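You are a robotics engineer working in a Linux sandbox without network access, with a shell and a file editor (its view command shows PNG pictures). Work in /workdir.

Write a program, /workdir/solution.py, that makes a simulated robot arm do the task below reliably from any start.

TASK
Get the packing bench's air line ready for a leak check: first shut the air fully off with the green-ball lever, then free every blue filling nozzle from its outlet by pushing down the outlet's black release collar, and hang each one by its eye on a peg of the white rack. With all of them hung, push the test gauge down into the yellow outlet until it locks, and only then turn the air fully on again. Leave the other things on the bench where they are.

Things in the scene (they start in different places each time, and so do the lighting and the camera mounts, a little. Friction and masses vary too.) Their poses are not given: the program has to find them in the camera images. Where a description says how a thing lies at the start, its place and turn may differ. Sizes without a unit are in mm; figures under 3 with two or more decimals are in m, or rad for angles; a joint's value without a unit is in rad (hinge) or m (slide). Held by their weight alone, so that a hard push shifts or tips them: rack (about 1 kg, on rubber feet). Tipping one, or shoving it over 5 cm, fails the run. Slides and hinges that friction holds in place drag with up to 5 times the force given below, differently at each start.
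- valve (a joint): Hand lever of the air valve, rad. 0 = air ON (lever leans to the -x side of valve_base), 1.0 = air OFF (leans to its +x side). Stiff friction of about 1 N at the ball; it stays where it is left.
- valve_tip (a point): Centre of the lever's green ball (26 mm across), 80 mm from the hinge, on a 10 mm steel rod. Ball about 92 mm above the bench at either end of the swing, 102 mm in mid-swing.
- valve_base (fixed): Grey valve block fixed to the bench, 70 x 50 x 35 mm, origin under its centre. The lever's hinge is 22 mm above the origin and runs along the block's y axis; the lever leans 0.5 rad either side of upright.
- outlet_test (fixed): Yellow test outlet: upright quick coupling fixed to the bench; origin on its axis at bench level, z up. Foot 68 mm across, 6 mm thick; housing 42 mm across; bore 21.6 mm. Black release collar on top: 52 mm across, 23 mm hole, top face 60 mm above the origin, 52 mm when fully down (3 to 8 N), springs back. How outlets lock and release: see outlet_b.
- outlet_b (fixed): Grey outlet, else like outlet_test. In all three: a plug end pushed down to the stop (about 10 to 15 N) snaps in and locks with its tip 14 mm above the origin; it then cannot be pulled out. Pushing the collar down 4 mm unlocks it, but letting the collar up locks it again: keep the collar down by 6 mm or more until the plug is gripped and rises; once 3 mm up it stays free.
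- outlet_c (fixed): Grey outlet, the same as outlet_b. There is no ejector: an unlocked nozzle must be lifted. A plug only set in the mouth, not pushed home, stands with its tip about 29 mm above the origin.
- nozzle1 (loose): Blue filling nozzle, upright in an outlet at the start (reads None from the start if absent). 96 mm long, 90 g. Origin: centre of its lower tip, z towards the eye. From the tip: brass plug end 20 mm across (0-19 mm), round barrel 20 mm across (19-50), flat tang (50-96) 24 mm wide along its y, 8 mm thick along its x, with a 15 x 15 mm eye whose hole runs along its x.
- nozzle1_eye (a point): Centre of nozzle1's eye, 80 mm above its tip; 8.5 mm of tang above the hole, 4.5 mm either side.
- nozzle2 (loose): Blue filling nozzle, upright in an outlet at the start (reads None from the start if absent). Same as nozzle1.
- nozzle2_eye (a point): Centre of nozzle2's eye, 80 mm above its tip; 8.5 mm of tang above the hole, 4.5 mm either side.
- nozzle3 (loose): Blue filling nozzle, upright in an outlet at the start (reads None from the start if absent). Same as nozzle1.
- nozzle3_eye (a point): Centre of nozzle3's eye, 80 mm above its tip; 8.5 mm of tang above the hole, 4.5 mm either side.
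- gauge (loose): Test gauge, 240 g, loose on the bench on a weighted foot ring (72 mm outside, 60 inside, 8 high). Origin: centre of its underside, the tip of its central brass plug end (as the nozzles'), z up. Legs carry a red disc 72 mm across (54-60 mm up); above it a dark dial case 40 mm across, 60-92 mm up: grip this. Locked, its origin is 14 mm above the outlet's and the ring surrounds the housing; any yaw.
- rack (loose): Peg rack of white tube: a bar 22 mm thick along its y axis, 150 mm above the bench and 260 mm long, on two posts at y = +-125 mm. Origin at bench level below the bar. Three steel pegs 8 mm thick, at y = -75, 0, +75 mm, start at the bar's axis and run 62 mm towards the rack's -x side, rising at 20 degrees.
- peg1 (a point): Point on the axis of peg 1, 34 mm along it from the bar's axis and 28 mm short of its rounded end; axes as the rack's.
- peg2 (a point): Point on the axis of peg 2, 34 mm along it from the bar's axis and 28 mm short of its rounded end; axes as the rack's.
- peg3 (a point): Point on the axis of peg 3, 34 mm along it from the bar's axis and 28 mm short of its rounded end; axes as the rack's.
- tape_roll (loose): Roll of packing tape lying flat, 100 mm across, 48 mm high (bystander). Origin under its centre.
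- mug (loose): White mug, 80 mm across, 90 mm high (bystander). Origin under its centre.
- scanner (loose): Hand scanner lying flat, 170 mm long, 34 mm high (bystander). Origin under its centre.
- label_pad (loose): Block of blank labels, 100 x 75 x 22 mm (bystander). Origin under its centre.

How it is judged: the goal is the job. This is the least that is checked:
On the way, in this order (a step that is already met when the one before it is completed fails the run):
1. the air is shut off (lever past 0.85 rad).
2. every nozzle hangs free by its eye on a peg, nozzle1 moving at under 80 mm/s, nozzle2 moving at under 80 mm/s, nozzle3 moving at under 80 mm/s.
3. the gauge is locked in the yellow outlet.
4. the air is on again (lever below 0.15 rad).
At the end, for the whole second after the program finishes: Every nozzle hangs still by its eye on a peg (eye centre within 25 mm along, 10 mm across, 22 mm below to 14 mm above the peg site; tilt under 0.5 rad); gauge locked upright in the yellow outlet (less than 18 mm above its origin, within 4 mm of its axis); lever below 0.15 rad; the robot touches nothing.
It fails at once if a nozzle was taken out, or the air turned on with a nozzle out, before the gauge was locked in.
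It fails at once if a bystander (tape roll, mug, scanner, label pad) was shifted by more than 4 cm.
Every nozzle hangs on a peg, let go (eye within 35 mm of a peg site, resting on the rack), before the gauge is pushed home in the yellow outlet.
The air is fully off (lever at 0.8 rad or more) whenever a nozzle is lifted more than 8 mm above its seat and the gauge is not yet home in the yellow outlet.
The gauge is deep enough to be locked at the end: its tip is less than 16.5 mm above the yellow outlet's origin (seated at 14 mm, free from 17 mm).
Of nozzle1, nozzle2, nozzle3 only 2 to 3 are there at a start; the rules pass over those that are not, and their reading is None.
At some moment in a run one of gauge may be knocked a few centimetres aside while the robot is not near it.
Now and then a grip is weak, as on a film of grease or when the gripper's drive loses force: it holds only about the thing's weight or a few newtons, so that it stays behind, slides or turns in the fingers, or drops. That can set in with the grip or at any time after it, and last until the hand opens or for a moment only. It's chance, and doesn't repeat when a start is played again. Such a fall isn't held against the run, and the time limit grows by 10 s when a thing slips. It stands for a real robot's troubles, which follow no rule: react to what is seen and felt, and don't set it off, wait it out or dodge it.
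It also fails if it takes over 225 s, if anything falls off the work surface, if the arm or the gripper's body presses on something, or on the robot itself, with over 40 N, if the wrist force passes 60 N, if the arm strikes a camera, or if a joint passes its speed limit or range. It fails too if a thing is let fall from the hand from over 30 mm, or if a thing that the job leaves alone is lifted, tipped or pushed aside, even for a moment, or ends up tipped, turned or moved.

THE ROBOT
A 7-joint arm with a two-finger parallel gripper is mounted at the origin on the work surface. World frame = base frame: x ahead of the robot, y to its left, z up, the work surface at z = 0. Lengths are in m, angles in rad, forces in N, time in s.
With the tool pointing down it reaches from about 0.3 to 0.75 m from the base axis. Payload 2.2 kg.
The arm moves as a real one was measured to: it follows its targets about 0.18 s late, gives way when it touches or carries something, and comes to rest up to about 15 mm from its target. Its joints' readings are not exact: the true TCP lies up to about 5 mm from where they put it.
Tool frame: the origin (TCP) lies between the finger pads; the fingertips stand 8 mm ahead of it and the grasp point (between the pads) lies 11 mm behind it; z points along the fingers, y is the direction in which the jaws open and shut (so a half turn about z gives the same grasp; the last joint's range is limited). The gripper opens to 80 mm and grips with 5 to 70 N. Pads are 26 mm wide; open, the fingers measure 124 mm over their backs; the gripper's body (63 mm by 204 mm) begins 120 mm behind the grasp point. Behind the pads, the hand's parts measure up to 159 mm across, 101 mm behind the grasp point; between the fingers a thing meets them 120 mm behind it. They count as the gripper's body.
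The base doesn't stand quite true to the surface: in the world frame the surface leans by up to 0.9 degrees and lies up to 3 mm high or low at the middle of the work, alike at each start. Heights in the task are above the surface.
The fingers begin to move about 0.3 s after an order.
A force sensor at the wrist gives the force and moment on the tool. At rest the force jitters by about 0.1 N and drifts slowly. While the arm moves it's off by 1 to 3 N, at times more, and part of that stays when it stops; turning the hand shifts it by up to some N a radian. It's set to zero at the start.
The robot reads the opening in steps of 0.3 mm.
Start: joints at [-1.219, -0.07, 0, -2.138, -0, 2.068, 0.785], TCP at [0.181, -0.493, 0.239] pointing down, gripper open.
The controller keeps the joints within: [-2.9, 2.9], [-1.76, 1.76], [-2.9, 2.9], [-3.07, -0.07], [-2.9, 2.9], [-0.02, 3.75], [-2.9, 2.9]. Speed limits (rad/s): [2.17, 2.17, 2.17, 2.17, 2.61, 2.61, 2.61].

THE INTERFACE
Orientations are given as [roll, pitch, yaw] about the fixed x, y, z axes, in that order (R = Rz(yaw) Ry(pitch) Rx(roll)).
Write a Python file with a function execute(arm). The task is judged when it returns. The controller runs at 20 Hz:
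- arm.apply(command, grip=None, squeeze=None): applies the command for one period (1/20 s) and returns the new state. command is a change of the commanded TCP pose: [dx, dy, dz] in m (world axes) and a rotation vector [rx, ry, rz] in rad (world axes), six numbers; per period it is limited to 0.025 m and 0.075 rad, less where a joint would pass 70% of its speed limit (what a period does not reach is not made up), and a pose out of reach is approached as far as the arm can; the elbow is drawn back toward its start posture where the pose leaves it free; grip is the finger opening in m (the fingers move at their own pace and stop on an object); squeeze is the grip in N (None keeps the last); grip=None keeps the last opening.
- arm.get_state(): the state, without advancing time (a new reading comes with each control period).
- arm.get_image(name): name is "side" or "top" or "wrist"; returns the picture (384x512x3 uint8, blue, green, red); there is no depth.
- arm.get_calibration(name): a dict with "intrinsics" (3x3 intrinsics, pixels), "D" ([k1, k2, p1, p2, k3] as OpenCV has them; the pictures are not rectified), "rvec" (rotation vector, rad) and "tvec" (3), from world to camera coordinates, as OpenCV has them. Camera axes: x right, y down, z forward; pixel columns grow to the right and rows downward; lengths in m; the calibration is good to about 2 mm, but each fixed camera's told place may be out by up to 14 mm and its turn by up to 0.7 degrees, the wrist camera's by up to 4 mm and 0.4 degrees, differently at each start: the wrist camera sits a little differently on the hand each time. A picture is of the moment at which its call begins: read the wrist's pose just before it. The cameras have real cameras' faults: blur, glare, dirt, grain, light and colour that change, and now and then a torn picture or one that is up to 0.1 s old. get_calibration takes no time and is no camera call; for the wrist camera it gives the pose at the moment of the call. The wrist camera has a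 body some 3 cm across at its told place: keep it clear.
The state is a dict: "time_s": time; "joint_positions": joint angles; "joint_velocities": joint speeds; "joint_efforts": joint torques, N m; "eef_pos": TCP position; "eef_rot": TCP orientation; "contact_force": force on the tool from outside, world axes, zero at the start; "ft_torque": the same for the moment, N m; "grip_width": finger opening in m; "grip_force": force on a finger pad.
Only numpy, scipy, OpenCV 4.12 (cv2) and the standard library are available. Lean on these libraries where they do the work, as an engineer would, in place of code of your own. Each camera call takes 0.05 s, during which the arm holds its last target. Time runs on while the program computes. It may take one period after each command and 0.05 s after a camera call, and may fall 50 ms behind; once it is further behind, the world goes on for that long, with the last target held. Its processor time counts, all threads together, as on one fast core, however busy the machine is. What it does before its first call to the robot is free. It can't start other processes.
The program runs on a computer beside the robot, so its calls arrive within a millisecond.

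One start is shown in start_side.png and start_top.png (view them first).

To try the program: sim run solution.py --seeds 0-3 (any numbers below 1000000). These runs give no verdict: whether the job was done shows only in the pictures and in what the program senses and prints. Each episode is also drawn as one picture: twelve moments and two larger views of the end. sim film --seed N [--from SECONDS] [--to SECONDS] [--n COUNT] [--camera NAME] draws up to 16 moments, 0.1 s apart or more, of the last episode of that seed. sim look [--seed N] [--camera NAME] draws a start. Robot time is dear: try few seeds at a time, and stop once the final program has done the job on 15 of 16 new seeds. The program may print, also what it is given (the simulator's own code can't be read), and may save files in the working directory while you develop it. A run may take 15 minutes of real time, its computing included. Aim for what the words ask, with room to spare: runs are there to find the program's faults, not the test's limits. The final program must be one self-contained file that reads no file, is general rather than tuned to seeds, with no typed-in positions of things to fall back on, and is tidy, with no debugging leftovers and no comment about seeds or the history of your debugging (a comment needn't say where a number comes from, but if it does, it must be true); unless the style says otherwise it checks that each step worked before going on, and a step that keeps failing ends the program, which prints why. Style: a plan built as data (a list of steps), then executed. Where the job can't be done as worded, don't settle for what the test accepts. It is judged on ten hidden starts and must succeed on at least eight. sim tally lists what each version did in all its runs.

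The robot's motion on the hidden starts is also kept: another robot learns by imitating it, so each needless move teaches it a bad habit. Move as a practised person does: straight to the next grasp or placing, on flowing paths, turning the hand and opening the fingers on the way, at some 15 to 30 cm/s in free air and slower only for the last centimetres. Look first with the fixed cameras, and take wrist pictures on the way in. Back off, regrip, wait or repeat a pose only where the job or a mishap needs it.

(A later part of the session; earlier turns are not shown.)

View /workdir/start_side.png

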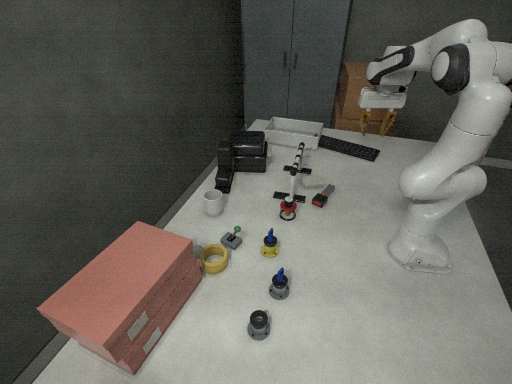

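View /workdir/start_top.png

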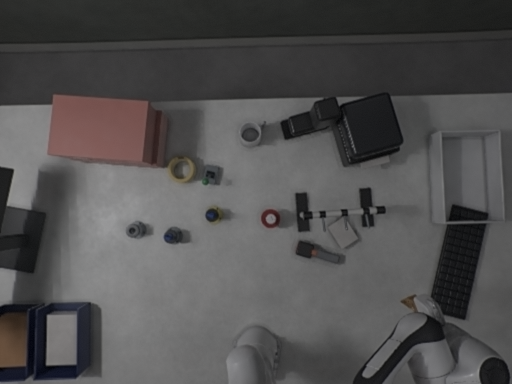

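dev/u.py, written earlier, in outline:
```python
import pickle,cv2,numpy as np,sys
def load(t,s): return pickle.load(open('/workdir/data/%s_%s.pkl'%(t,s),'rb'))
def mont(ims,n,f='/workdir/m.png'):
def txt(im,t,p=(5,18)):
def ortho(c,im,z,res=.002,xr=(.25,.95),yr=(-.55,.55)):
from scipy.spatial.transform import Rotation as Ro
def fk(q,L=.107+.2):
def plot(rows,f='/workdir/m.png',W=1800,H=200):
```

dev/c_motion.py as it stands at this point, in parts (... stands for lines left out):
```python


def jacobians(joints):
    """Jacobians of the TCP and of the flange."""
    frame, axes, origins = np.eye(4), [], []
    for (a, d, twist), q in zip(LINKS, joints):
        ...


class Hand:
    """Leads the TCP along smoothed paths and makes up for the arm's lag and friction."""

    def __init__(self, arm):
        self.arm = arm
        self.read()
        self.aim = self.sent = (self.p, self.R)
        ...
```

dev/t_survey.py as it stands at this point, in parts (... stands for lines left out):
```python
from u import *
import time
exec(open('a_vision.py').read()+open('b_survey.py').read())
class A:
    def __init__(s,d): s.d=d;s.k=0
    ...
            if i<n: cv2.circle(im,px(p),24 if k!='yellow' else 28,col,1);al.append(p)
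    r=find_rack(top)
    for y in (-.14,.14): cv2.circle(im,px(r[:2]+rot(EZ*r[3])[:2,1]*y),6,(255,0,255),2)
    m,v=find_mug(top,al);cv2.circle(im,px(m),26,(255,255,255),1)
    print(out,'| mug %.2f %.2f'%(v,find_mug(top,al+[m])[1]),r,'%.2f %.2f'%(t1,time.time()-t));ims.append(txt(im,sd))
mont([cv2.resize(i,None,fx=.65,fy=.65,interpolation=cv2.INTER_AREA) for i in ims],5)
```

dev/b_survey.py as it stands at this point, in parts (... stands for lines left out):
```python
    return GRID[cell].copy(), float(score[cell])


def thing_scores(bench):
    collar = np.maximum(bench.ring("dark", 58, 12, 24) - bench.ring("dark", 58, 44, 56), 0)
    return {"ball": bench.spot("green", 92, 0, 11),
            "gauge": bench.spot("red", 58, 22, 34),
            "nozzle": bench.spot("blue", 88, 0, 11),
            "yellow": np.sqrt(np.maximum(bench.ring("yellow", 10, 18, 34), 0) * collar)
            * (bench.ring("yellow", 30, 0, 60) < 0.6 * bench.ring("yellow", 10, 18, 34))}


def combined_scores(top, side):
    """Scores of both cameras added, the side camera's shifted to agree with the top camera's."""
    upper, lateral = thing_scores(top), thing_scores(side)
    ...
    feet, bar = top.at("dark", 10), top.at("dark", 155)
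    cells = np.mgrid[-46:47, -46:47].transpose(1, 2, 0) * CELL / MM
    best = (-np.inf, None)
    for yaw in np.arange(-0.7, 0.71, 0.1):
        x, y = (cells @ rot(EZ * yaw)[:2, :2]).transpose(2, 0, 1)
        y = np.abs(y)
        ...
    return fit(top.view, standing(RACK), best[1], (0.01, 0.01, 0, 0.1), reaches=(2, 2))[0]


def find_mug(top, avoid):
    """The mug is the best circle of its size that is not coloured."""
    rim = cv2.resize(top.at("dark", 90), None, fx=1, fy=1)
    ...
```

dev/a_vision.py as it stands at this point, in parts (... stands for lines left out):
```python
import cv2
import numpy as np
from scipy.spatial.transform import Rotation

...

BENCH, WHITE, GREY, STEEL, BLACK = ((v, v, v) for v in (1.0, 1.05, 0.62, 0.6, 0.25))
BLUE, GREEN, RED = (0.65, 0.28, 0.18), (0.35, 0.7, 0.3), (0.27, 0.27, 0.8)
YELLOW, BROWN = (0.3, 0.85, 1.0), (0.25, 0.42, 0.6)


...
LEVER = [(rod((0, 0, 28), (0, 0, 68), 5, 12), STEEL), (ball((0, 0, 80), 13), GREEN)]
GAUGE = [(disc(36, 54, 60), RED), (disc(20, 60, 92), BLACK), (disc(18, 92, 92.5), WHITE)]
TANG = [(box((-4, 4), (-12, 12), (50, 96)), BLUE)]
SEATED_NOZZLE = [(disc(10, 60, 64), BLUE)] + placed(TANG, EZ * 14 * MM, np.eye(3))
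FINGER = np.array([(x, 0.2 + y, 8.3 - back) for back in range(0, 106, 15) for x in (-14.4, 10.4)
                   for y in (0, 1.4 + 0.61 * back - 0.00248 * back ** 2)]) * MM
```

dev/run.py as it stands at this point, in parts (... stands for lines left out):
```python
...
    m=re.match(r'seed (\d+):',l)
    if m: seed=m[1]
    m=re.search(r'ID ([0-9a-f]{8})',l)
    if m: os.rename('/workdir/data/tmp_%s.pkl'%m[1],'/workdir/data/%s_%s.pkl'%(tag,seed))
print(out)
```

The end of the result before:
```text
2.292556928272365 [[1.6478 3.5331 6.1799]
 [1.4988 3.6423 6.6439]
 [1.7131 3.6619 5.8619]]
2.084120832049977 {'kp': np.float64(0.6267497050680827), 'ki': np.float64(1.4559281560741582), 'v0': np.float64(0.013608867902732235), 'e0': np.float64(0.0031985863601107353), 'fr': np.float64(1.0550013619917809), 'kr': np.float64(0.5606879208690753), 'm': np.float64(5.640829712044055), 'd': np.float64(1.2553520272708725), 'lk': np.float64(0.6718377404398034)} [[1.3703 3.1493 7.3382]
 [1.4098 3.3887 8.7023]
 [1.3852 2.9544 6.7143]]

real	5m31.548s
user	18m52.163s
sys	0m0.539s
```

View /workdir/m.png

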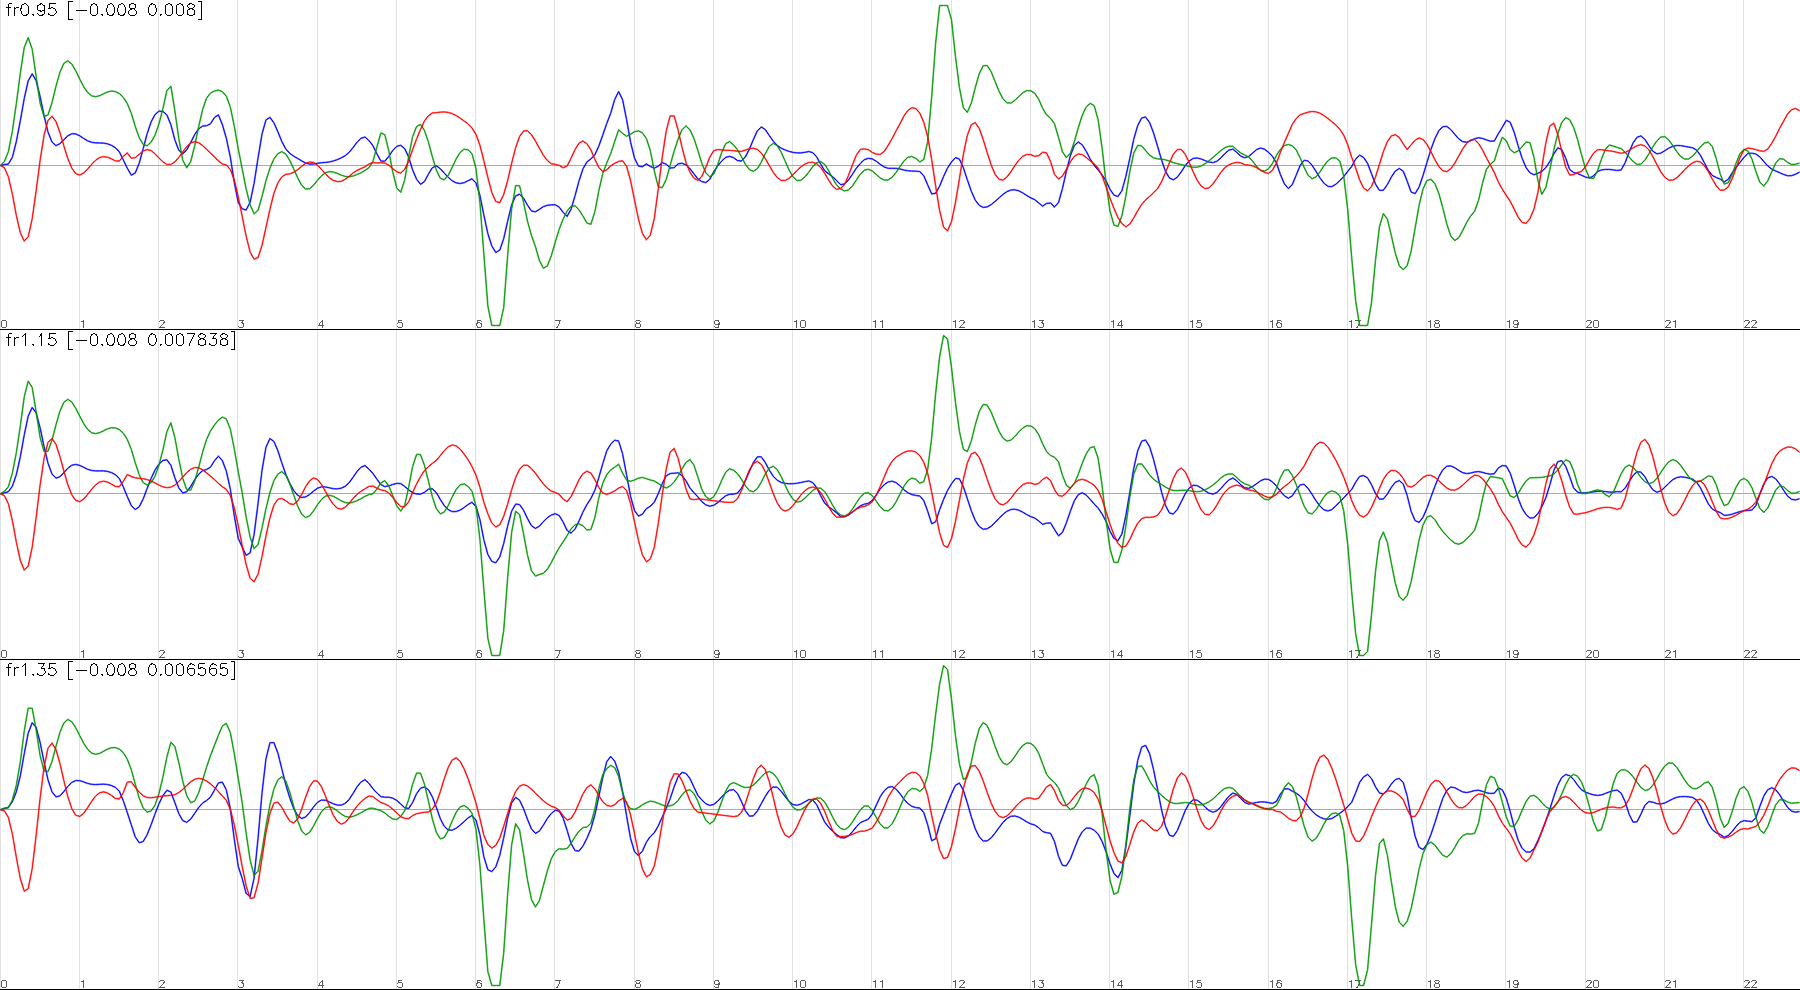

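```bash
cd /workdir/dev; cat > c_motion.py <<'E'


# ------------------------------------------------------------------ motion

DT = 0.05
FAST, BRISK, SLOW = 0.28, 0.15, 0.055      # m/s
TURN_RATE = 1.1                            # rad/s
LINKS = ((0, 0.333, 0), (0, 0, -1), (0, 0.316, 1), (0.0825, 0, 1), (-0.0825, 0.384, -1), (0, 0, 1), (0.088, 0, 1))
FLANGE, TCP = 0.107, 0.3043
JOINT_SPEED = np.array([2.17] * 4 + [2.61] * 3)
# The arm behaves as springs and dampers at the joints and at the flange, with dry friction in the joints.
JOINT_SPRING, FLANGE_SPRING = np.diag([40, 30, 50, 25, 35, 25, 10]), np.diag([400] * 3 + [15] * 3)
JOINT_DAMPER, FLANGE_DAMPER = np.diag([4, 6, 5, 5, 3, 2, 1]), np.diag([37] * 3 + [2] * 3)
JOINT_FRICTION = np.array([0.6, 1.05, 0.7, 1.3, 1.1, 0.5, 0.55])
MOVING_MASS = 4.0
TRIM_LIMIT = np.array([0.012] * 3 + [0.03] * 3)
SMOOTHING = np.convolve(np.ones(6) / 6, np.ones(3) / 3)


def jacobians(joints):
    """Jacobians of the TCP and of the flange."""
    frame, axes, origins = np.eye(4), [], []
    for (a, d, twist), q in zip(LINKS, joints):
        c, s, ca = np.cos(q), np.sin(q), 1 - abs(twist)
        frame = frame @ np.array([[c, -s, 0, a], [s * ca, c * ca, -twist, -d * twist],
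                                  [s * twist, c * twist, ca, d * ca], [0, 0, 0, 1]])
        axes.append(frame[:3, 2])
        origins.append(frame[:3, 3])
    axes, origins = np.array(axes), np.array(origins)
    return [np.vstack([np.cross(axes, origins[-1] + reach * axes[-1] - origins).T, axes.T])
            for reach in (TCP, FLANGE)]


def gap(a, b):
    """Shift and turn that lead from pose b to pose a; a pose is a position and a rotation."""
    return np.r_[a[0] - b[0], rotvec(a[1] @ b[1].T)]


class Hand:
    """Leads the TCP along smoothed paths and makes up for the arm's lag and friction.

    The `aim` runs along straight lines; the `path` is the aim with its corners rounded.
    """

    def __init__(self, arm):
        self.arm = arm
        self.read()
        self.sent = (self.p, self.R)
        self.forces, self.force_zero = deque([np.zeros(3)], 7), np.zeros(3)
        self.clock = self.opening = self.squeeze = None
        self.load = 0.0
        self.relax()

    def read(self):
        state = self.arm.get_state()
        self.p, self.R = np.array(state["eef_pos"]), Rotation.from_euler("xyz", state["eef_rot"]).as_matrix()
        self.state, self.time, self.width = state, state["time_s"], state["grip_width"]

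    def relax(self):
        """Take the present pose as the one to hold, and stop pushing."""
        self.aim = (self.p, self.R)
        self.trail, self.path = deque([self.aim] * len(SMOOTHING), len(SMOOTHING)), deque([self.aim] * 4, 4)
        self.trim, self.velocity, self.push_limit = np.zeros(6), np.zeros(3), None

    @property
    def force(self):
        return np.mean(list(self.forces)[-2:], axis=0) - self.force_zero

    def zero_force(self):
        self.force_zero = np.median(self.forces, axis=0)

    def fingers(self, opening, squeeze=None):
        self.opening, self.squeeze = opening, squeeze

    def step(self, goal=None, speed=FAST):
        """Run one period towards the pose `goal`; True once the aim is there."""
        self.read()
        periods = 1 if self.clock is None else int(np.clip(round((self.time - self.clock) / DT), 1, 2))
        self.clock, there = self.time, True
        for _ in range(periods):
            if goal is not None:
                way = gap(goal, self.aim)
                share = DT / max(norm(way[:3]) / speed, norm(way[3:]) / TURN_RATE, DT)
                self.aim, there = (self.aim[0] + share * way[:3], rot(share * way[3:]) @ self.aim[1]), share == 1
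            self.trail.append(self.aim)
            position, rotation = (np.tensordot(SMOOTHING, part, 1) for part in zip(*self.trail))
            u, _, vt = np.linalg.svd(rotation)
            self.path.append((position, u @ vt))
        self.servo()
        self.read()
        self.forces.append(self.state["contact_force"])
        return there

    def servo(self):
        jacobian, flange = jacobians(self.state["joint_positions"])
        inverse = np.linalg.pinv(jacobian)
        give = jacobian @ np.linalg.inv(JOINT_SPRING + flange.T @ FLANGE_SPRING @ flange)
        self.velocity = jacobian[:3] @ self.state["joint_velocities"]
        ahead, behind = gap(self.path[3], self.path[2]) / DT, gap(self.path[2], self.path[1]) / DT
        error = gap(self.path[0], (self.p, self.R)) * (1, 1, 1, 0.5, 0.5, 0.5)
        force = EZ * self.load + MOVING_MASS * (ahead - behind)[:3] / DT
        offset = np.zeros(6)
        if self.push_limit is not None:
            # Held back from below, the hand pushes straight down with a limited force.
            force[2] += max(1500 * error[2], -self.push_limit)
            offset[2], error[2] = -error[2], 0
        self.trim = np.clip(self.trim * (1 - 0.6 * norm(ahead[:3])) + 1.5 * DT * error, -TRIM_LIMIT, TRIM_LIMIT)
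        rates = inverse @ (ahead + behind) / 2
        sliding = np.tanh(rates / 0.015)
        sliding += (1 - np.abs(sliding)) * np.tanh(inverse @ error / 0.004)
        torque = (JOINT_FRICTION * sliding + (JOINT_DAMPER + flange.T @ FLANGE_DAMPER @ flange) @ rates
                  + jacobian[:3].T @ force)
        offset += self.trim + 0.5 * error + give @ torque
        change = gap((self.path[2][0] + offset[:3], rot(offset[3:]) @ self.path[2][1]), self.sent)
        change /= max(1, norm(change[:3]) / 0.0245, norm(change[3:]) / 0.074,
                      np.max(np.abs(inverse @ change) / (0.62 * JOINT_SPEED * DT)))
        self.sent = (self.sent[0] + change[:3], rot(change[3:]) @ self.sent[1])
        self.arm.apply(change, grip=self.opening, squeeze=self.squeeze)

    def move(self, goal, speed, watch=None):
        """Lead the aim to goal(), which may change on the way. The hand follows a moment later,
        so that moves flow into one another. True if watch() cut the move short."""
        while True:
            there = self.step(goal(), speed)
            if watch and watch():
                return True
            if there:
                return False

    def hold(self, done, timeout, goal=None, watch=None):
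        """Keep the aim (at goal(), if given) until done(); False if that takes too long."""
        end = self.time + timeout
        while not done():
            if self.time > end:
                return False
            self.step(goal and goal(), SLOW)
            if watch and watch():
                return False
        return True

    def off_aim(self):
        return norm(self.aim[0] - self.p)

    def settle(self, tolerance, goal=None, watch=None, timeout=1.2):
        return self.hold(lambda: self.off_aim() < tolerance, timeout, goal, watch)

    def close(self, squeeze):
        """Shut the fingers, and return their opening once they have stopped."""
        self.fingers(0.0, squeeze)
        start, widths = self.time, deque([np.inf] * 3, 3)

        def stopped():
            widths.append(self.width)
            return self.time > start + 0.3 and np.ptp(widths) < 0.4 * MM and self.state["grip_force"] > 1
        self.hold(stopped, 1.3)
        return self.width

    def open(self, opening):
        """Open the fingers, and return as soon as they have let go."""
        loose = min(self.width + 3 * MM, opening - MM)
        self.fingers(opening)
        self.load = 0.0
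        self.hold(lambda: self.width > loose, 1.0)
E
python3 - <<'E'
s=open('b_survey.py').read()
a=s.index("def thing_scores");b=s.index("def combined_scores")
s=s[:a]+'''def thing_scores(bench):
    collar = np.clip(4 * (bench.ring("dark", 58, 12, 24) - bench.ring("dark", 58, 44, 56)), 0, 1)
    yellow = bench.ring("yellow", 10, 18, 34) - 2 * np.maximum(bench.ring("yellow", 30, 50, 66), 0)
    return {"ball": bench.spot("green", 92, 0, 11), "gauge": bench.spot("red", 58, 22, 34),
            "nozzle": bench.spot("blue", 88, 0, 11) * collar, "yellow": np.maximum(yellow, 0) * collar}


'''+s[b:]
s=s[:s.index("def find_mug")]+'''def tang_turn(views, place, slack):
    """Yaw of a seated nozzle's tang, from the blue patch that it makes in each view."""
    yaws, score = np.arange(12) * np.pi / 12, np.zeros(12)
    for view in views:
        outlines = [view.project(corners(standing(SEATED_NOZZLE[1:])((*place, yaw)))) for yaw in yaws]
        low, high = np.min(outlines, (0, 1)) - 3, np.max(outlines, (0, 1)) + 3
        zoom = 32 / max(high - low)
        margin = int(zoom * slack * view.K[0, 0] / norm(view.centre - place))
        grid = np.dstack(np.meshgrid(*[np.arange(-margin, 32 + margin)] * 2))
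        b, g, r = cv2.split(view.sample(low + grid / zoom))
        blue = np.maximum(b - (g + r) / 2, 0)
        for k, outline in enumerate(outlines):
            mask = np.zeros((32, 32), np.uint8)
            cv2.fillConvexPoly(mask, cv2.convexHull(np.int32((outline - low) * zoom * 16)), 255, shift=4)
            mask = cv2.GaussianBlur(np.float32(mask), (0, 0), 0.9 * zoom)
            score[k] += cv2.matchTemplate(blue, mask, cv2.TM_CCOEFF_NORMED).max()
    return yaws[np.argmax(score)]
'''
s=s.replace("np.arange(-0.7, 0.71, 0.1)","np.arange(-0.6, 0.61, 0.15)")
open('b_survey.py','w').write(s)
s=open('a_vision.py').read()
s=s.replace("import cv2\n","from collections import deque, namedtuple\n\nimport cv2\n",1)
s=s.replace("SEATED_NOZZLE =","NOZZLE = TANG + [(disc(10, 19, 50), BLUE), (disc(10, 0, 19), BRASS)]\nSEATED_NOZZLE =").replace("YELLOW, BROWN = (0.3, 0.85, 1.0), (0.25, 0.42, 0.6)","YELLOW, BROWN, BRASS = (0.3, 0.85, 1.0), (0.25, 0.42, 0.6), (0.3, 0.55, 0.7)")
open('a_vision.py','w').write(s)
s=open('t_survey.py').read()
s=s.replace("    m,v=find_mug(top,al);cv2.circle(im,px(m),26,(255,255,255),1)\n","    yw=[tang_turn([top.view,side.view],np.r_[p,0],.025) for p in al[3:]]\n").replace("'| mug %.2f %.2f'%(v,find_mug(top,al+[m])[1]),r","r,wrap(np.array(yw),np.pi)")
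open('t_survey.py','w').write(s)
E
python3 t_survey.py
cat > d_job.py <<'E'


# ------------------------------------------------------------ wrist camera

class WristCamera:
    """The wrist camera, with its place on the hand corrected by where it sees the fingers."""

    def __init__(self, arm, hand):
        self.arm, self.hand, self.last = arm, hand, -np.inf
        self.calibration = arm.get_calibration("wrist")
        rotation, centre = camera_pose(self.calibration)
        rotation, centre = hand.R.T @ rotation, hand.R.T @ (centre - hand.p)
        fingers = placed(finger_shape(hand.width), -centre, np.eye(3))
        views = [View(arm.get_image("wrist"), self.calibration, rotation, centre) for _ in range(2)]
        p, fits = np.zeros(6), []
        for view in views:
            fits.append(fit(view, lambda q: placed(fingers, centre + q[:3], rot(q[3:])), p,
                            [2 * MM] * 3 + [0.003] * 3, search=6 * MM, reaches=(5, 3, 2, 2)))
        p, support = max(fits, key=lambda result: result[1])
        log('mount', p=p, q=support)
        if support < 0.4:
            p = np.zeros(6)
        self.R, self.centre = rot(-p[3:]) @ rotation, centre - rot(-p[3:]) @ p[:3]

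    def due(self, interval=0.19):
        return self.hand.time >= self.last + interval

    def look(self, held=()):
        """A view in the world frame; the fingers and the parts `held` in them hide what is behind."""
        hand = self.hand
        hand.read()
        self.last = hand.time
        blind = [points for points, _ in placed(finger_shape(hand.width) + list(held), hand.p, hand.R)]
        return View(self.arm.get_image("wrist"), self.calibration, hand.R @ self.R,
                    hand.p + hand.R @ self.centre, blind)

    def in_hand(self, view):
        """The same picture as a view in the tool frame."""
        view = copy(view)
        view.R, view.centre = self.R, self.centre
        view.blind = [points for points, _ in finger_shape(self.hand.width)]
        return view


class Thing:
    """Something on the bench. Its pose starts x, y, z, yaw, and follows the wrist pictures."""

    def __init__(self, name, model, pose, sigma):
        self.name, self.model, self.pose, self.sigma = name, model, np.array(pose, float), sigma
        self.fits, self.doubt = deque(maxlen=3), 35 * MM

    @property
    def place(self):
        return self.pose[:3]

    def point(self, local):
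        """World position of a point given in the thing's frame, in mm."""
        return self.place + rot(EZ * self.pose[3]) @ np.asarray(local) * MM

    def forget(self, doubt):
        self.fits.clear()
        self.doubt = doubt

    def first_guess(self, view):
        return self.pose

    def see(self, view, speed):
        guess = self.pose if self.fits else self.first_guess(view)
        search = 0.1 * speed + (3 * MM if self.fits else self.doubt)
        pose, support = fit(view, self.model, guess, self.sigma, search if search > 5 * MM else 0)
        log(self.name, p=pose, q=support, speed=speed, model=self.model, view=view)
        if support > 0.45:
            self.fits.append(pose)
            self.pose = np.median(self.fits, axis=0) if len(self.fits) == 3 else pose
        return support > 0.45


class Valve(Thing):
    def __init__(self, ball_place):
        super().__init__("valve", valve_model, (*(ball_place - ball_centre(0)[:2] * MM), 0, 0, 0),
                         (0.01, 0.01, 0.002, 0.1, 0))
        self.turn_known = False

    def ball(self, angle=None):
        return self.point(ball_centre(self.pose[4] if angle is None else angle))

    def first_guess(self, view):
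        """Find the ball, then try the block at every turn round it."""
        if self.turn_known:
            return self.pose
        centre = fit(view, standing([(ball((0, 0, 0), 13), GREEN)]), (*self.ball(), 0), (0.01, 0.01, 0, 0),
                     self.doubt + 0.015, (3,))[0][:3]
        poses = [np.r_[centre - rot(EZ * yaw) @ ball_centre(self.pose[4]) * MM, yaw, self.pose[4]]
                 for yaw in np.arange(-15, 15) * np.pi / 15]
        return max(poses, key=lambda pose: Outline(view, standing(VALVE_BLOCK)(pose)).support(5))

    def read_lever(self, view):
        """The lever's angle: where on its arc the green is, refined against the block."""
        angles = np.linspace(-0.1, 1.1, 25)
        patch = ball((0, 0, 0), 11, 30)
        pixels = view.project(np.vstack([self.ball(angle) + patch for angle in angles]))
        b, g, r = cv2.split(view.sample(pixels.reshape(len(angles), -1, 2)))
        guess = np.r_[self.pose[:4], angles[np.argmax((g - np.maximum(b, r)).mean(1))]]
        pose, support = fit(view, valve_model, guess, (0.003, 0.003, 0.003, 0.02, 0.1))
        log('lever', p=pose, q=support, guess=guess[4], model=self.model, view=view)
        return pose[4] if support > 0.35 else guess[4]


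class Outlet(Thing):
    def __init__(self, place, yellow, tang_yaw=None):
        self.parts, self.loaded = outlet_shape(YELLOW if yellow else GREY), tang_yaw is not None
        super().__init__("yellow outlet" if yellow else "grey outlet", self.shape, (*place, 0, tang_yaw or 0),
                         (0.01, 0.01, 0.002, 0.2))

    def shape(self, p):
        return standing(self.parts + SEATED_NOZZLE * self.loaded)(p)

    def first_guess(self, view):
        if not self.loaded:
            return self.pose
        yaw = tang_turn([view], self.place, self.doubt)
        return np.r_[self.place, self.pose[3] + wrap(yaw - self.pose[3], np.pi)]


# ----------------------------------------------------------------- the job

FINGERTIP = 8 * MM                          # ahead of the TCP
EYE = np.array([0, 0, 80 * MM])             # in the nozzle's frame
HANG_LEAN = np.radians(14)                  # brings the eye's hole nearly into line with the peg
OVER_RACK, OVER_THINGS = 0.195, 0.128       # heights that the lowest point of hand and load keeps
GAUGE_GRIP = 75 * MM                        # TCP above the gauge's underside
NOZZLE_WEIGHT, GAUGE_WEIGHT = 0.9, 2.35


class Lost(Failed):
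    """The thing is no longer in the hand."""


class Job:
    """What the robot knows of the bench, and the steps of the job."""

    def __init__(self, arm):
        self.arm, self.hand = arm, Hand(arm)
        top, side = BenchMap(fixed_view(arm, "top")), BenchMap(fixed_view(arm, "side"))
        self.camera = WristCamera(arm, self.hand)
        scores = combined_scores(top, side)
        places = {}
        for name in ("ball", "gauge", "yellow"):
            places[name], score = peak(scores[name])
            if score < 0.08:
                raise Failed(f"the fixed cameras do not show the {name}")
        self.valve = Valve(places["ball"])
        self.gauge = Thing("gauge", standing(GAUGE), (*places["gauge"], 0, 0), (0.01, 0.01, 0.003, 0))
        self.rack = Thing("rack", standing(RACK), find_rack(top), (0.01, 0.01, 0.005, 0.05))
        self.yellow, self.loaded = Outlet(places["yellow"], True), []
        while len(self.loaded) < 3:
            place, score = peak(scores["nozzle"], [outlet.place for outlet in self.loaded])
            if score < 0.09:
                break
            yellow = norm(place - places["yellow"]) < 0.04
            self.loaded.append(Outlet(place, yellow, tang_turn([top.view, side.view], np.r_[place, 0], 0.025)))
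            if yellow:
                self.yellow = self.loaded[-1]
        if not self.loaded:
            raise Failed("the fixed cameras show no nozzle")
        self.hung, self.held = [], None

    # ---- getting about

    def in_rack_frame(self, points):
        return (points - self.rack.place) @ rot(EZ * self.rack.pose[3]) / MM

    def near_rack(self, points, margin):
        x, y, _ = self.in_rack_frame(points).T
        return (x > -62 - margin) & (x < 14 + margin) & (np.abs(y) < 140 + margin)

    def travel(self, goal, below=FINGERTIP, margin=55, watch=None):
        """Move to goal(), keeping what hangs `below` the TCP above the rack wherever it is near."""
        start, turned = self.hand.aim
        shares = np.linspace(0, 1, 41)
        line = start + np.outer(shares, goal()[0] - start)
        safe = self.rack.place[2] + OVER_RACK + below
        near = np.flatnonzero(self.near_rack(line, margin))
        for k in near[[0, -1]] if near.size else ():
            if line[k, 2] < safe - 3 * MM:
                via = (np.r_[line[k, :2], safe], rot(shares[k] * rotvec(goal()[1] @ turned.T)) @ turned)
                self.hand.move(lambda: via, FAST, watch)
        self.hand.move(goal, FAST, watch)

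    def watching(self, thing, within=0.13):
        """A watch for Hand.move that keeps the pose of `thing` up to date."""
        def watch():
            if self.camera.due() and norm((thing.place - self.hand.p)[:2]) < within:
                self.see(thing, self.camera.look())
        return watch

    def see(self, thing, view):
        """The first thing seen from close by also shows how far out the survey is."""
        before = thing.ball() if thing is self.valve else None
        if thing.see(view, norm(self.hand.velocity)) and thing is self.valve and not thing.turn_known:
            thing.turn_known = True
            for other in {self.gauge, self.rack, self.yellow, *self.loaded}:
                other.pose[:2] += np.clip((thing.ball() - before)[:2], -0.02, 0.02)

    def make_sure_of(self, thing, goal, watch, fits=2):
        if not self.hand.hold(lambda: len(thing.fits) >= fits, 1.5, goal, watch):
            raise Failed(f"the wrist camera does not show the {thing.name}")

    def tall_things(self, without):
        """Places, radii and heights of what stands higher than the outlets."""
        things = [(self.rack.point((0, y, 0)), 14, 165) for y in np.linspace(-126, 126, 10)]
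        things += [(self.rack.point(peg_point(y, along)), 12, 178) for y in PEG_YS for along in (30, 55)]
        things += [(outlet.place, 13, 110) for outlet in self.loaded if outlet.loaded]
        if without is not self.valve:
            things += [(self.valve.ball(), 13, 106), (self.valve.place, 30, 60)]
        if without is not self.gauge:
            things.append((self.gauge.place, 20, 106))
        return things

    def roomy_yaw(self, places, opening, wanted, without):
        """The hand's yaw nearest to `wanted` at which the open fingers have room at all `places`."""
        azimuth = np.arctan2(places[0][1], places[0][0])
        yaws = azimuth + np.arange(-1.7, 2.3, 0.1)
        jaw = np.c_[-np.sin(yaws), np.cos(yaws)]
        room = np.full(len(yaws), 0.025)
        for place in places:
            for centre, radius, top in self.tall_things(without):
                span = opening / 2 + np.interp(top * MM - place[2], (0, 0.03, 0.09), (0.01, 0.024, 0.04))
                to = (centre - place)[:2]
                apart = np.linalg.norm(to - np.clip(jaw @ to, -span, span)[:, None] * jaw, axis=1)
                room = np.minimum(room, apart - radius * MM - 0.015)
        return yaws[np.argmax(room - 0.003 * np.abs(yaws - wanted))]

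    def rise(self, height):
        up = (np.r_[self.hand.aim[0][:2], max(height, self.hand.aim[0][2])], self.hand.aim[1])
        self.hand.move(lambda: up, FAST)

    # ---- the lever

    def throw_lever(self, angle):
        hand, valve = self.hand, self.valve
        opening, watch = 46 * MM, self.watching(valve)
        valve.forget(8 * MM if valve.turn_known else 35 * MM)
        heading = np.arctan2(hand.aim[1][1, 0], hand.aim[1][0, 0])
        wanted = heading if valve.turn_known else 0.0
        rotation = hand_down(self.roomy_yaw([valve.ball(a) for a in (0, 0.5, 1)], opening, wanted, valve))

        def at_ball(above, lever=None):
            return lambda: (valve.ball(lever) + EZ * (above - 5 * MM), rotation)

        hand.fingers(opening)
        self.travel(at_ball(0.07), watch=watch)
        hand.move(at_ball(0.035), BRISK, watch)
        self.make_sure_of(valve, at_ball(0.035), watch)
        hand.move(at_ball(0), BRISK * 0.7, watch)
        hand.settle(15 * MM, at_ball(0))
        if not 20 * MM < hand.close(15) < 30 * MM:
            raise Failed("the fingers missed the ball")
        hand.zero_force()
        beyond = angle + (0.1 if angle > 0.5 else -0.1)
        for lever in np.linspace(valve.pose[4], beyond, 7)[1:]:
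            if hand.move(at_ball(0, lever), 0.1, lambda: norm(hand.force) > 22):
                break
        hand.hold(lambda: norm(hand.velocity) < 0.01 or norm(hand.force) > 14, 1.0)
        hand.relax()
        hand.open(opening)
        self.rise(valve.place[2] + 0.15)
        hand.hold(lambda: hand.p[2] > valve.place[2] + 0.1, 0.5)
        valve.pose[4] = np.clip(valve.read_lever(self.camera.look()), 0, 1)
        if abs(valve.pose[4] - angle) > 0.08:
            raise Failed(f"the lever stands at {valve.pose[4]:.2f} rad")
        valve.pose[4] = angle

    # ---- the nozzles

    def free_nozzle(self, outlet):
        """Push the collar down with the fingertips, grip the tang by its edges, and lift."""
        hand, watch = self.hand, self.watching(outlet)
        outlet.forget(20 * MM)
        azimuth = np.arctan2(outlet.place[1], outlet.place[0])
        middle = (azimuth + self.rack.pose[3]) / 2
        outlet.pose[3] = middle + wrap(outlet.pose[3] - middle, np.pi)

        def tips_at(height):
            return lambda: (outlet.place + EZ * (height * MM + FINGERTIP), hand_down(outlet.pose[3]))

        hand.fingers(38 * MM)
        self.travel(tips_at(150), watch=watch)
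        hand.move(tips_at(124), BRISK, watch)
        self.make_sure_of(outlet, tips_at(124), watch)
        hand.hold(lambda: norm((hand.aim[0] - hand.p)[:2]) < 8 * MM, 1.0, tips_at(124), watch)
        hand.move(tips_at(72), BRISK * 0.7, watch)
        hand.zero_force()
        hand.push_limit = 15
        hand.move(tips_at(36), SLOW, lambda: hand.force[2] > 10)
        hand.hold(lambda: hand.force[2] > 10 and norm(hand.velocity) < 0.02, 1.2, tips_at(36))
        log('pressed', z=hand.p[2] - FINGERTIP - outlet.place[2], f=hand.force)
        if abs(hand.p[2] - FINGERTIP - outlet.place[2] - 52 * MM) > 9 * MM or hand.force[2] < 7:
            raise Failed("the fingertips did not push the collar home")
        width = hand.close(45)
        log('closed', w=width, z=hand.p[2] - FINGERTIP - outlet.place[2], f=hand.force, d=hand.p - outlet.place)
        if not 19 * MM < width < 27 * MM:
            raise Failed("the fingers missed the tang")
        outlet.pose[2] = hand.p[2] - FINGERTIP - 52 * MM
        self.held = np.r_[(hand.R.T @ (outlet.point((0, 0, 94)) - hand.p)) * (1, 0, 1), 0]
        hand.relax()
        hand.load = NOZZLE_WEIGHT
        out = (hand.p + EZ * 0.06, hand.R)
        if hand.move(lambda: out, BRISK, lambda: hand.force[2] < -14):
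            hand.relax()
            raise Failed("the nozzle is still locked")
        outlet.loaded = False
        self.rise(outlet.place[2] + OVER_THINGS + 46 * MM)

    @staticmethod
    def held_nozzle(p):
        """The nozzle in the tool frame; parameters: place of its eye, turn about the jaws' axis."""
        rotation = rot(EY * p[3]) @ hand_down(0)
        return placed(NOZZLE, p[:3] - rotation @ EYE, rotation)

    def hang_nozzle(self):
        hand, rack = self.hand, self.rack
        rack.forget(25 * MM if not self.hung else 6 * MM)
        peg, depth = PEG_YS[len(self.hung)], 36
        held = deque([self.held], 3)

        def eye_at(along, above=0.0):
            def goal():
                rotation = hand_down(rack.pose[3], HANG_LEAN)
                return rack.point(peg_point(peg, along)) + EZ * above - rotation @ self.held[:3], rotation
            return goal

        def watch():
            if hand.width < 12 * MM:
                raise Lost("the nozzle slipped out of the fingers")
            if self.camera.due():
                view = self.camera.look(self.held_nozzle(self.held))
                if self.near_rack(hand.p, 90) and norm(hand.p - eye_at(84)()[0]) < 0.11:
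                    self.see(rack, view)
                else:
                    v = self.camera.in_hand(view)
                    p, support = fit(v, self.held_nozzle, self.held, (0.003, 0.001, 0.003, 0.03))
                    log('held', p=p, q=support, nom=self.held, model=self.held_nozzle, view=v)

        entry = eye_at(115, 0.018)
        line = np.linspace(hand.aim[0], entry()[0], 40)
        if self.near_rack(line, 32).any():
            side = np.sign(self.in_rack_frame(hand.aim[0])[1])
            corner = np.r_[rack.point((-108, side * 178, 0))[:2], entry()[0][2]]
            share = norm(corner - line[0]) / (norm(corner - line[0]) + norm(line[-1] - corner))
            via = (corner, rot(share * rotvec(entry()[1] @ hand.aim[1].T)) @ hand.aim[1])
            hand.move(lambda: via, FAST, watch)
        hand.move(entry, FAST, watch)
        hand.move(eye_at(80), BRISK * 0.7, watch)
        self.make_sure_of(rack, eye_at(80), watch, 3)
        hand.settle(3 * MM, eye_at(80), watch)
        hand.zero_force()
        along = rot(EZ * rack.pose[3]) @ PEG_AXIS

        def blocked():
            if hand.force @ along > 2.5:
                return True
            if (hand.p - eye_at(66)()[0]) @ along > 0:
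                watch()

        if hand.move(eye_at(depth), SLOW, blocked) or not hand.settle(4 * MM, eye_at(depth, -2.5 * MM), blocked):
            hand.relax()
            hand.move(eye_at(90), SLOW)
            raise Failed("the eye did not go onto the peg")
        hand.open(42 * MM)
        away = (hand.aim[0] - hand.R[:, 2] * 0.08, hand.aim[1])
        hand.move(lambda: away, FAST * 0.8)
        self.hung.append(peg)
        self.held = None
        log('hung', view=self.camera.look())

    # ---- the gauge

    def take_gauge(self):
        hand, gauge = self.hand, self.gauge
        opening, watch = 62 * MM, self.watching(gauge, 0.15)
        gauge.forget(60 * MM)
        way = self.yellow.place - gauge.place
        rotation = hand_down(self.roomy_yaw([gauge.place + EZ * GAUGE_GRIP], opening, np.arctan2(way[1], way[0]), gauge))

        def above(height):
            return lambda: (gauge.place + EZ * (GAUGE_GRIP + height), rotation)

        hand.fingers(opening)
        self.travel(above(0.085), watch=watch)
        hand.move(above(0.045), BRISK, watch)
        self.make_sure_of(gauge, above(0.045), watch)
        hand.hold(lambda: norm((hand.aim[0] - hand.p)[:2]) < 8 * MM, 1.0, above(0.045), watch)
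        hand.move(above(0), BRISK * 0.7, watch)
        hand.settle(12 * MM, above(0), watch)
        if not 36 * MM < hand.close(60) < 44 * MM:
            raise Failed("the fingers missed the dial case")
        self.held = np.r_[hand.R.T @ (gauge.place - hand.p) * (1, 0, 1), rotvec(hand.R.T @ hand_down(0).T @ hand_down(0))]
        self.grip_axis = hand.R.T @ EZ
        hand.relax()
        hand.load = GAUGE_WEIGHT

    def plug_in_gauge(self):
        hand, outlet = self.hand, self.yellow
        outlet.forget(20 * MM)
        way = outlet.place - hand.p
        yaw = self.roomy_yaw([outlet.place + EZ * (GAUGE_GRIP + 14 * MM)], 50 * MM, np.arctan2(way[1], way[0]), self.gauge)
        rotation = hand_down(yaw)
        upright = Rotation.align_vectors([self.grip_axis], [EZ])[0].as_matrix()
        model = lambda p: placed(GAUGE, p[:3], upright)
        self.held = self.held[:3]
        fits = deque([self.held], 3)

        def tip_at(height, short=0.0, aside=np.zeros(3)):
            return lambda: (outlet.place + EZ * height * MM - rotation[:, 0] * short + aside - rotation @ self.held, rotation)

        def watch():
            if hand.width < 30 * MM:
                raise Lost("the gauge slipped out of the fingers")
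            if self.camera.due():
                view = self.camera.look(model(self.held) + placed([(disc(36, 0, 8), BLACK)], self.held, upright))
                if norm((outlet.place - hand.p)[:2]) < 0.12:
                    self.see(outlet, view)
                v = self.camera.in_hand(view)
                p, support = fit(v, model, self.held, (0.003, 0.002, 0.003), reaches=(4, 2))
                log('heldg', p=p, q=support, model=model, view=v)
                if support > 0.5:
                    fits.append(p)
                    self.held = np.median(fits, axis=0)

        self.rise(hand.p[2] + 0.1)
        self.travel(tip_at(100, 0.075), GAUGE_GRIP, 45, watch)
        hand.move(tip_at(76, 0.05), BRISK * 0.7, watch)
        self.make_sure_of(outlet, tip_at(76, 0.05), watch, 3)
        hand.settle(4 * MM, tip_at(76, 0.05), watch)
        hand.move(tip_at(70), BRISK * 0.7)
        hand.settle(2 * MM, tip_at(68))
        hand.zero_force()
        hand.push_limit = 10
        hand.move(tip_at(30), SLOW * 0.8)
        hand.hold(lambda: norm(hand.velocity) < 0.005, 1.0)
        tip = lambda: (hand.p + hand.R @ self.held - outlet.place) / MM
        log('mouth', tip=tip(), f=hand.force, m=hand.state['ft_torque'], view=self.camera.look())
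        if tip()[2] > 36:
            raise Failed("the plug did not enter the bore")
        hand.push_limit = 26
        hand.move(tip_at(-10), SLOW)
        hand.hold(lambda: norm(hand.velocity) < 0.005 and hand.force[2] > 20, 1.0)
        log('home', tip=tip(), f=hand.force)
        hand.relax()
        hand.open(56 * MM)
        self.gauge.pose[:3] = outlet.point((0, 0, 14))
        self.rise(outlet.place[2] + 0.14)

    def back_off(self):
        """After a failed step: let go of anything fixed, and get clear."""
        if self.held is None:
            self.hand.relax()
            self.hand.open(max(self.hand.width + 8 * MM, 40 * MM))
            self.rise(0.16)


Step = namedtuple("Step", "name action arguments")


def make_plan(job):
    plan = [Step("shut the air off", job.throw_lever, (1.0,))]
    for outlet in sorted(job.loaded, key=lambda outlet: norm(outlet.place - job.valve.place)):
        plan += [Step(f"free the nozzle in the {outlet.name}", job.free_nozzle, (outlet,)),
                 Step("hang the nozzle", job.hang_nozzle, ())]
    return plan + [Step("take the gauge", job.take_gauge, ()),
                   Step("plug the gauge in", job.plug_in_gauge, ()),
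                   Step("turn the air on", job.throw_lever, (0.0,))]


def execute(arm):
    try:
        job = Job(arm)
        for step in make_plan(job):
            print(f"{job.hand.time:5.1f} s: {step.name}")
            step.action(*step.arguments)
        job.hand.settle(5 * MM)
    except Failed as error:
        print(f"stopped: {error}")
E
sed -i 's/^from collections import deque, namedtuple/&\nfrom copy import copy/' a_vision.py
cat > z_log.py <<'E'

import pickle, zlib, time as _time, traceback
LOG=[];REC={'S':[],'I':[]};ARM=[None]
def log(name,**k):
    e={'name':name,'t':ARM[0].get_state()['time_s'],'img':len(REC['I'])-1}
    v=k.pop('view',None);m=k.pop('model',None)
    if v is not None: e['cam']=(v.R,v.centre,v.blind)
    if m is not None: e['parts']=m(k['p'])
    e.update(k);LOG.append(e)
class Proxy:
    def __init__(s,a): s.a=a
    def get_state(s): return s.a.get_state()
    def get_calibration(s,n): return s.a.get_calibration(n)
    def apply(s,c,**k):
        st=s.a.apply(c,**k);h=HAND[0];REC['S'].append(dict(st,cmd=np.array(c),ref=h.path[1][0],aim=h.aim[0],sent=h.sent[0],grip=k.get('grip')));return st
    def get_image(s,n):
        st=s.a.get_state();c=s.a.get_calibration(n);im=s.a.get_image(n);REC['I'].append((n,st,c,im));return im
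HAND=[None];_hi=Hand.__init__
def _h(s,a): HAND[0]=s;_hi(s,a)
Hand.__init__=_h
_execute=execute
def execute(arm):
    ARM[0]=arm
    try: _execute(Proxy(arm))
    except Exception: print(traceback.format_exc())
    k='%08x'%zlib.crc32(REC['I'][0][3].tobytes())
    pickle.dump((REC['S'],REC['I'],LOG),open('/workdir/data/tmp_%s.pkl'%k,'wb')); print('ID',k)
E
cat > go.sh <<'E'
cd /workdir/dev; cat a_vision.py b_survey.py c_motion.py d_job.py > lib.py; cat lib.py $2 z_log.py > trial.py; cd ..; python3 dev/run.py dev/trial.py $1 r
E
cat > show.py <<'E'
from u import *
import lib as S
sd=sys.argv[1];St,I,LG=load('r',sd)
t0,t1=(float(sys.argv[2]),float(sys.argv[3])) if len(sys.argv)>3 else (0,999)
ims=[]
np.set_printoptions(precision=1)
for e in LG:
    if not t0<=e['t']<=t1: continue
    print('%5.2f'%e['t'],e['name'],*['%s=%s'%(k,(v*1e3 if k in('p','d','nom') else v) if isinstance(v,np.ndarray) else '%.4f'%v if isinstance(v,(float,np.floating)) else v) for k,v in e.items() if k not in('t','name','img','cam','parts')])
    if 'cam' in e:
        n,st,c,im=I[e['img']];v=S.View(im,c,*e['cam'])
        ims.append(txt(overlay(S,v,e['parts'],size=240) if 'parts' in e else cv2.resize(im[40:340,150:450],(240,240)),'%.1f %.2f'%(e['t'],e.get('q',0))))
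if ims: mont(ims[:72],8,'../m2.png')
St=[s for s in St if t0<=s['time_s']<=t1];t=[s['time_s'] for s in St];A=lambda k:np.array([s[k] for s in St])
plot([('pos',t,A('eef_pos')),('z',t,np.c_[A('eef_pos')[:,2],A('aim')[:,2]]),('err',t,np.clip(A('eef_pos')-A('ref'),-.01,.01)),('F',t,A('contact_force')),('F5',t,np.clip(A('contact_force'),-5,5)),('w',t,np.c_[A('grip_width'),A('grip_force')/1e3]),('speed',t,np.r_[0,np.linalg.norm(np.diff(A('eef_pos'),axis=0),axis=1)/np.diff(t)]),('dt',t,np.r_[0,np.diff(t)])],H=180)
E
```

```text
 0 | ball 0.254 0.041 | gauge 0.514 0.030 | yellow 0.268 0.081 | nozzle 0.347 0.315 0.030 0.030 [ 0.5251 -0.2195  0.      0.009 ] [0.    0.    1.309] 0.36 0.83
 1 | ball 0.349 0.012 | gauge 0.536 0.045 | yellow 0.326 0.052 | nozzle 0.302 0.297 0.023 0.021 [ 0.642  -0.1246  0.     -0.1129] [ 0.5236  0.     -0.2618] 0.30 0.76
 2 | ball 0.332 0.030 | gauge 0.464 0.064 | yellow 0.280 0.060 | nozzle 0.334 0.294 0.011 0.009 [ 0.5575 -0.2942  0.     -0.0512] [-0.5236  0.     -1.5708] 0.29 0.64
 3 | ball 0.430 0.034 | gauge 0.541 0.092 | yellow 0.387 0.073 | nozzle 0.300 0.283 0.038 0.035 [ 0.5701 -0.1889  0.      0.1989] [-0.2618  0.5236  0.2618] 0.25 0.67
 4 | ball 0.403 0.030 | gauge 0.548 0.064 | yellow 0.374 0.091 | nozzle 0.417 0.347 0.347 0.030 [ 0.5537 -0.1135  0.     -0.172 ] [ 0.2618 -0.2618  0.5236] 0.28 0.71
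 5 | ball 0.369 0.008 | gauge 0.499 0.046 | yellow 0.203 0.051 | nozzle 0.386 0.326 0.299 0.019 [ 0.5597 -0.2649  0.     -0.1209] [-1.0472  0.      1.0472] 0.32 0.74
 6 | ball 0.383 0.030 | gauge 0.551 0.060 | yellow 0.324 0.200 | nozzle 0.375 0.292 0.289 0.018 [ 0.6103 -0.1973  0.     -0.198 ] [0.2618 0.7854 0.5236] 0.31 0.79
 7 | ball 0.339 0.083 | gauge 0.547 0.078 | yellow 0.319 0.157 | nozzle 0.322 0.274 0.043 0.030 [ 0.6674 -0.1466  0.     -0.0814] [ 0.     -1.0472 -0.5236] 0.30 0.74
 8 | ball 0.329 0.030 | gauge 0.483 0.040 | yellow 0.301 0.063 | nozzle 0.285 0.235 0.232 0.025 [ 0.5441 -0.3492  0.     -0.0917] [-0.5236  0.2618  0.5236] 0.30 0.76
 9 | ball 0.380 0.044 | gauge 0.425 0.044 | yellow 0.194 0.058 | nozzle 0.327 0.270 0.269 0.036 [ 0.6809 -0.1243  0.     -0.1872] [ 0.     -0.2618  0.5236] 0.31 0.82
10 | ball 0.326 0.054 | gauge 0.498 0.030 | yellow 0.349 0.062 | nozzle 0.376 0.345 0.043 0.030 [ 0.6637 -0.106   0.     -0.0335] [0.5236 0.5236 1.309 ] 0.33 0.81
11 | ball 0.241 0.026 | gauge 0.286 0.025 | yellow 0.192 0.138 | nozzle 0.257 0.252 0.214 0.021 [ 0.4894 -0.3604  0.     -0.0329] [ 0.7854 -0.2618 -0.2618] 0.32 0.77
12 | ball 0.300 0.030 | gauge 0.342 0.031 | yellow 0.345 0.058 | nozzle 0.350 0.283 0.267 0.017 [ 0.5597 -0.2669  0.     -0.1856] [ 0.     -0.2618  0.    ] 0.34 0.86
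13 | ball 0.374 0.043 | gauge 0.576 0.095 | yellow 0.204 0.076 | nozzle 0.254 0.243 0.028 0.018 [ 0.5784 -0.1816  0.     -0.091 ] [ 0.2618  0.2618 -1.5708] 0.30 0.73
14 | ball 0.304 0.030 | gauge 0.181 0.036 | yellow 0.242 0.051 | nozzle 0.293 0.245 0.017 0.011 [ 0.5895 -0.1161  0.      0.2249] [ 0.7854 -1.0472 -1.309 ] 0.28 0.68
15 | ball 0.294 0.030 | gauge 0.419 0.039 | yellow 0.261 0.103 | nozzle 0.368 0.321 0.007 0.006 [ 0.5347 -0.1762  0.     -0.0085] [-1.0472 -0.2618  1.309 ] 0.28 0.78
16 | ball 0.262 0.030 | gauge 0.511 0.050 | yellow 0.307 0.061 | nozzle 0.399 0.271 0.030 0.027 [ 0.5611 -0.3255  0.     -0.1766] [ 0.7854  0.     -0.5236] 0.31 0.68
17 | ball 0.340 0.053 | gauge 0.497 0.113 | yellow 0.257 0.078 | nozzle 0.292 0.226 0.034 0.027 [ 0.6908 -0.0971  0.     -0.0387] [-0.7854  0.5236 -0.7854] 0.21 0.55
18 | ball 0.359 0.031 | gauge 0.445 0.030 | yellow 0.246 0.039 | nozzle 0.447 0.338 0.058 0.051 [ 0.5835 -0.1524  0.     -0.085 ] [-0.2618  0.     -1.5708] 0.32 0.76
19 | ball 0.308 0.033 | gauge 0.325 0.043 | yellow 0.231 0.073 | nozzle 0.252 0.230 0.028 0.020 [ 0.6796 -0.1245  0.     -0.0654] [ 0.     -0.2618 -0.2618] 0.31 0.74
20 | ball 0.335 0.040 | gauge 0.445 0.057 | yellow 0.298 0.086 | nozzle 0.415 0.282 0.059 0.045 [ 0.6332 -0.1025  0.      0.1073] [ 0.7854  0.     -0.7854] 0.30 0.76
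21 | ball 0.226 0.044 | gauge 0.416 0.030 | yellow 0.187 0.116 | nozzle 0.298 0.244 0.216 0.034 [ 0.5029 -0.2519  0.      0.0267] [-1.0472 -0.5236 -0.2618] 0.34 0.74
22 | ball 0.308 0.068 | gauge 0.241 0.030 | yellow 0.274 0.050 | nozzle 0.442 0.330 0.329 0.033 [ 0.5013 -0.3163  0.      0.178 ] [0.2618 0.2618 0.2618] 0.29 0.74
23 | ball 0.286 0.025 | gauge 0.473 0.035 | yellow 0.262 0.078 | nozzle 0.320 0.299 0.029 0.024 [ 0.5665 -0.2923  0.     -0.0058] [0.     0.5236 0.    ] 0.29 0.71
24 | ball 0.403 0.013 | gauge 0.511 0.040 | yellow 0.191 0.078 | nozzle 0.328 0.288 0.269 0.033 [ 0.5504 -0.2232  0.     -0.0814] [-0.5236  0.7854 -0.7854] 0.32 0.77
25 | ball 0.300 0.057 | gauge 0.520 0.051 | yellow 0.190 0.076 | nozzle 0.285 0.258 0.040 0.030 [ 0.5664 -0.3477  0.      0.0281] [ 0.2618  0.5236 -1.5708] 0.31 0.82
26 | ball 0.297 0.030 | gauge 0.510 0.061 | yellow 0.317 0.109 | nozzle 0.302 0.291 0.267 0.021 [ 0.5273 -0.3436  0.      0.084 ] [ 0.7854 -0.5236  0.5236] 0.32 0.80
27 | ball 0.278 0.084 | gauge 0.568 0.040 | yellow 0.353 0.196 | nozzle 0.308 0.297 0.028 0.025 [ 0.6053 -0.1498  0.      0.2605] [0.     0.5236 0.2618] 0.28 0.70
28 | ball 0.192 0.062 | gauge 0.495 0.048 | yellow 0.181 0.056 | nozzle 0.455 0.238 0.042 0.034 [ 0.5578 -0.3144  0.      0.0493] [-0.5236  0.5236 -1.309 ] 0.27 0.72
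29 | ball 0.250 0.018 | gauge 0.421 0.030 | yellow 0.236 0.216 | nozzle 0.314 0.222 0.204 0.025 [ 0.5324 -0.1393  0.      0.0246] [0.7854 0.2618 0.2618] 0.28 0.72
```

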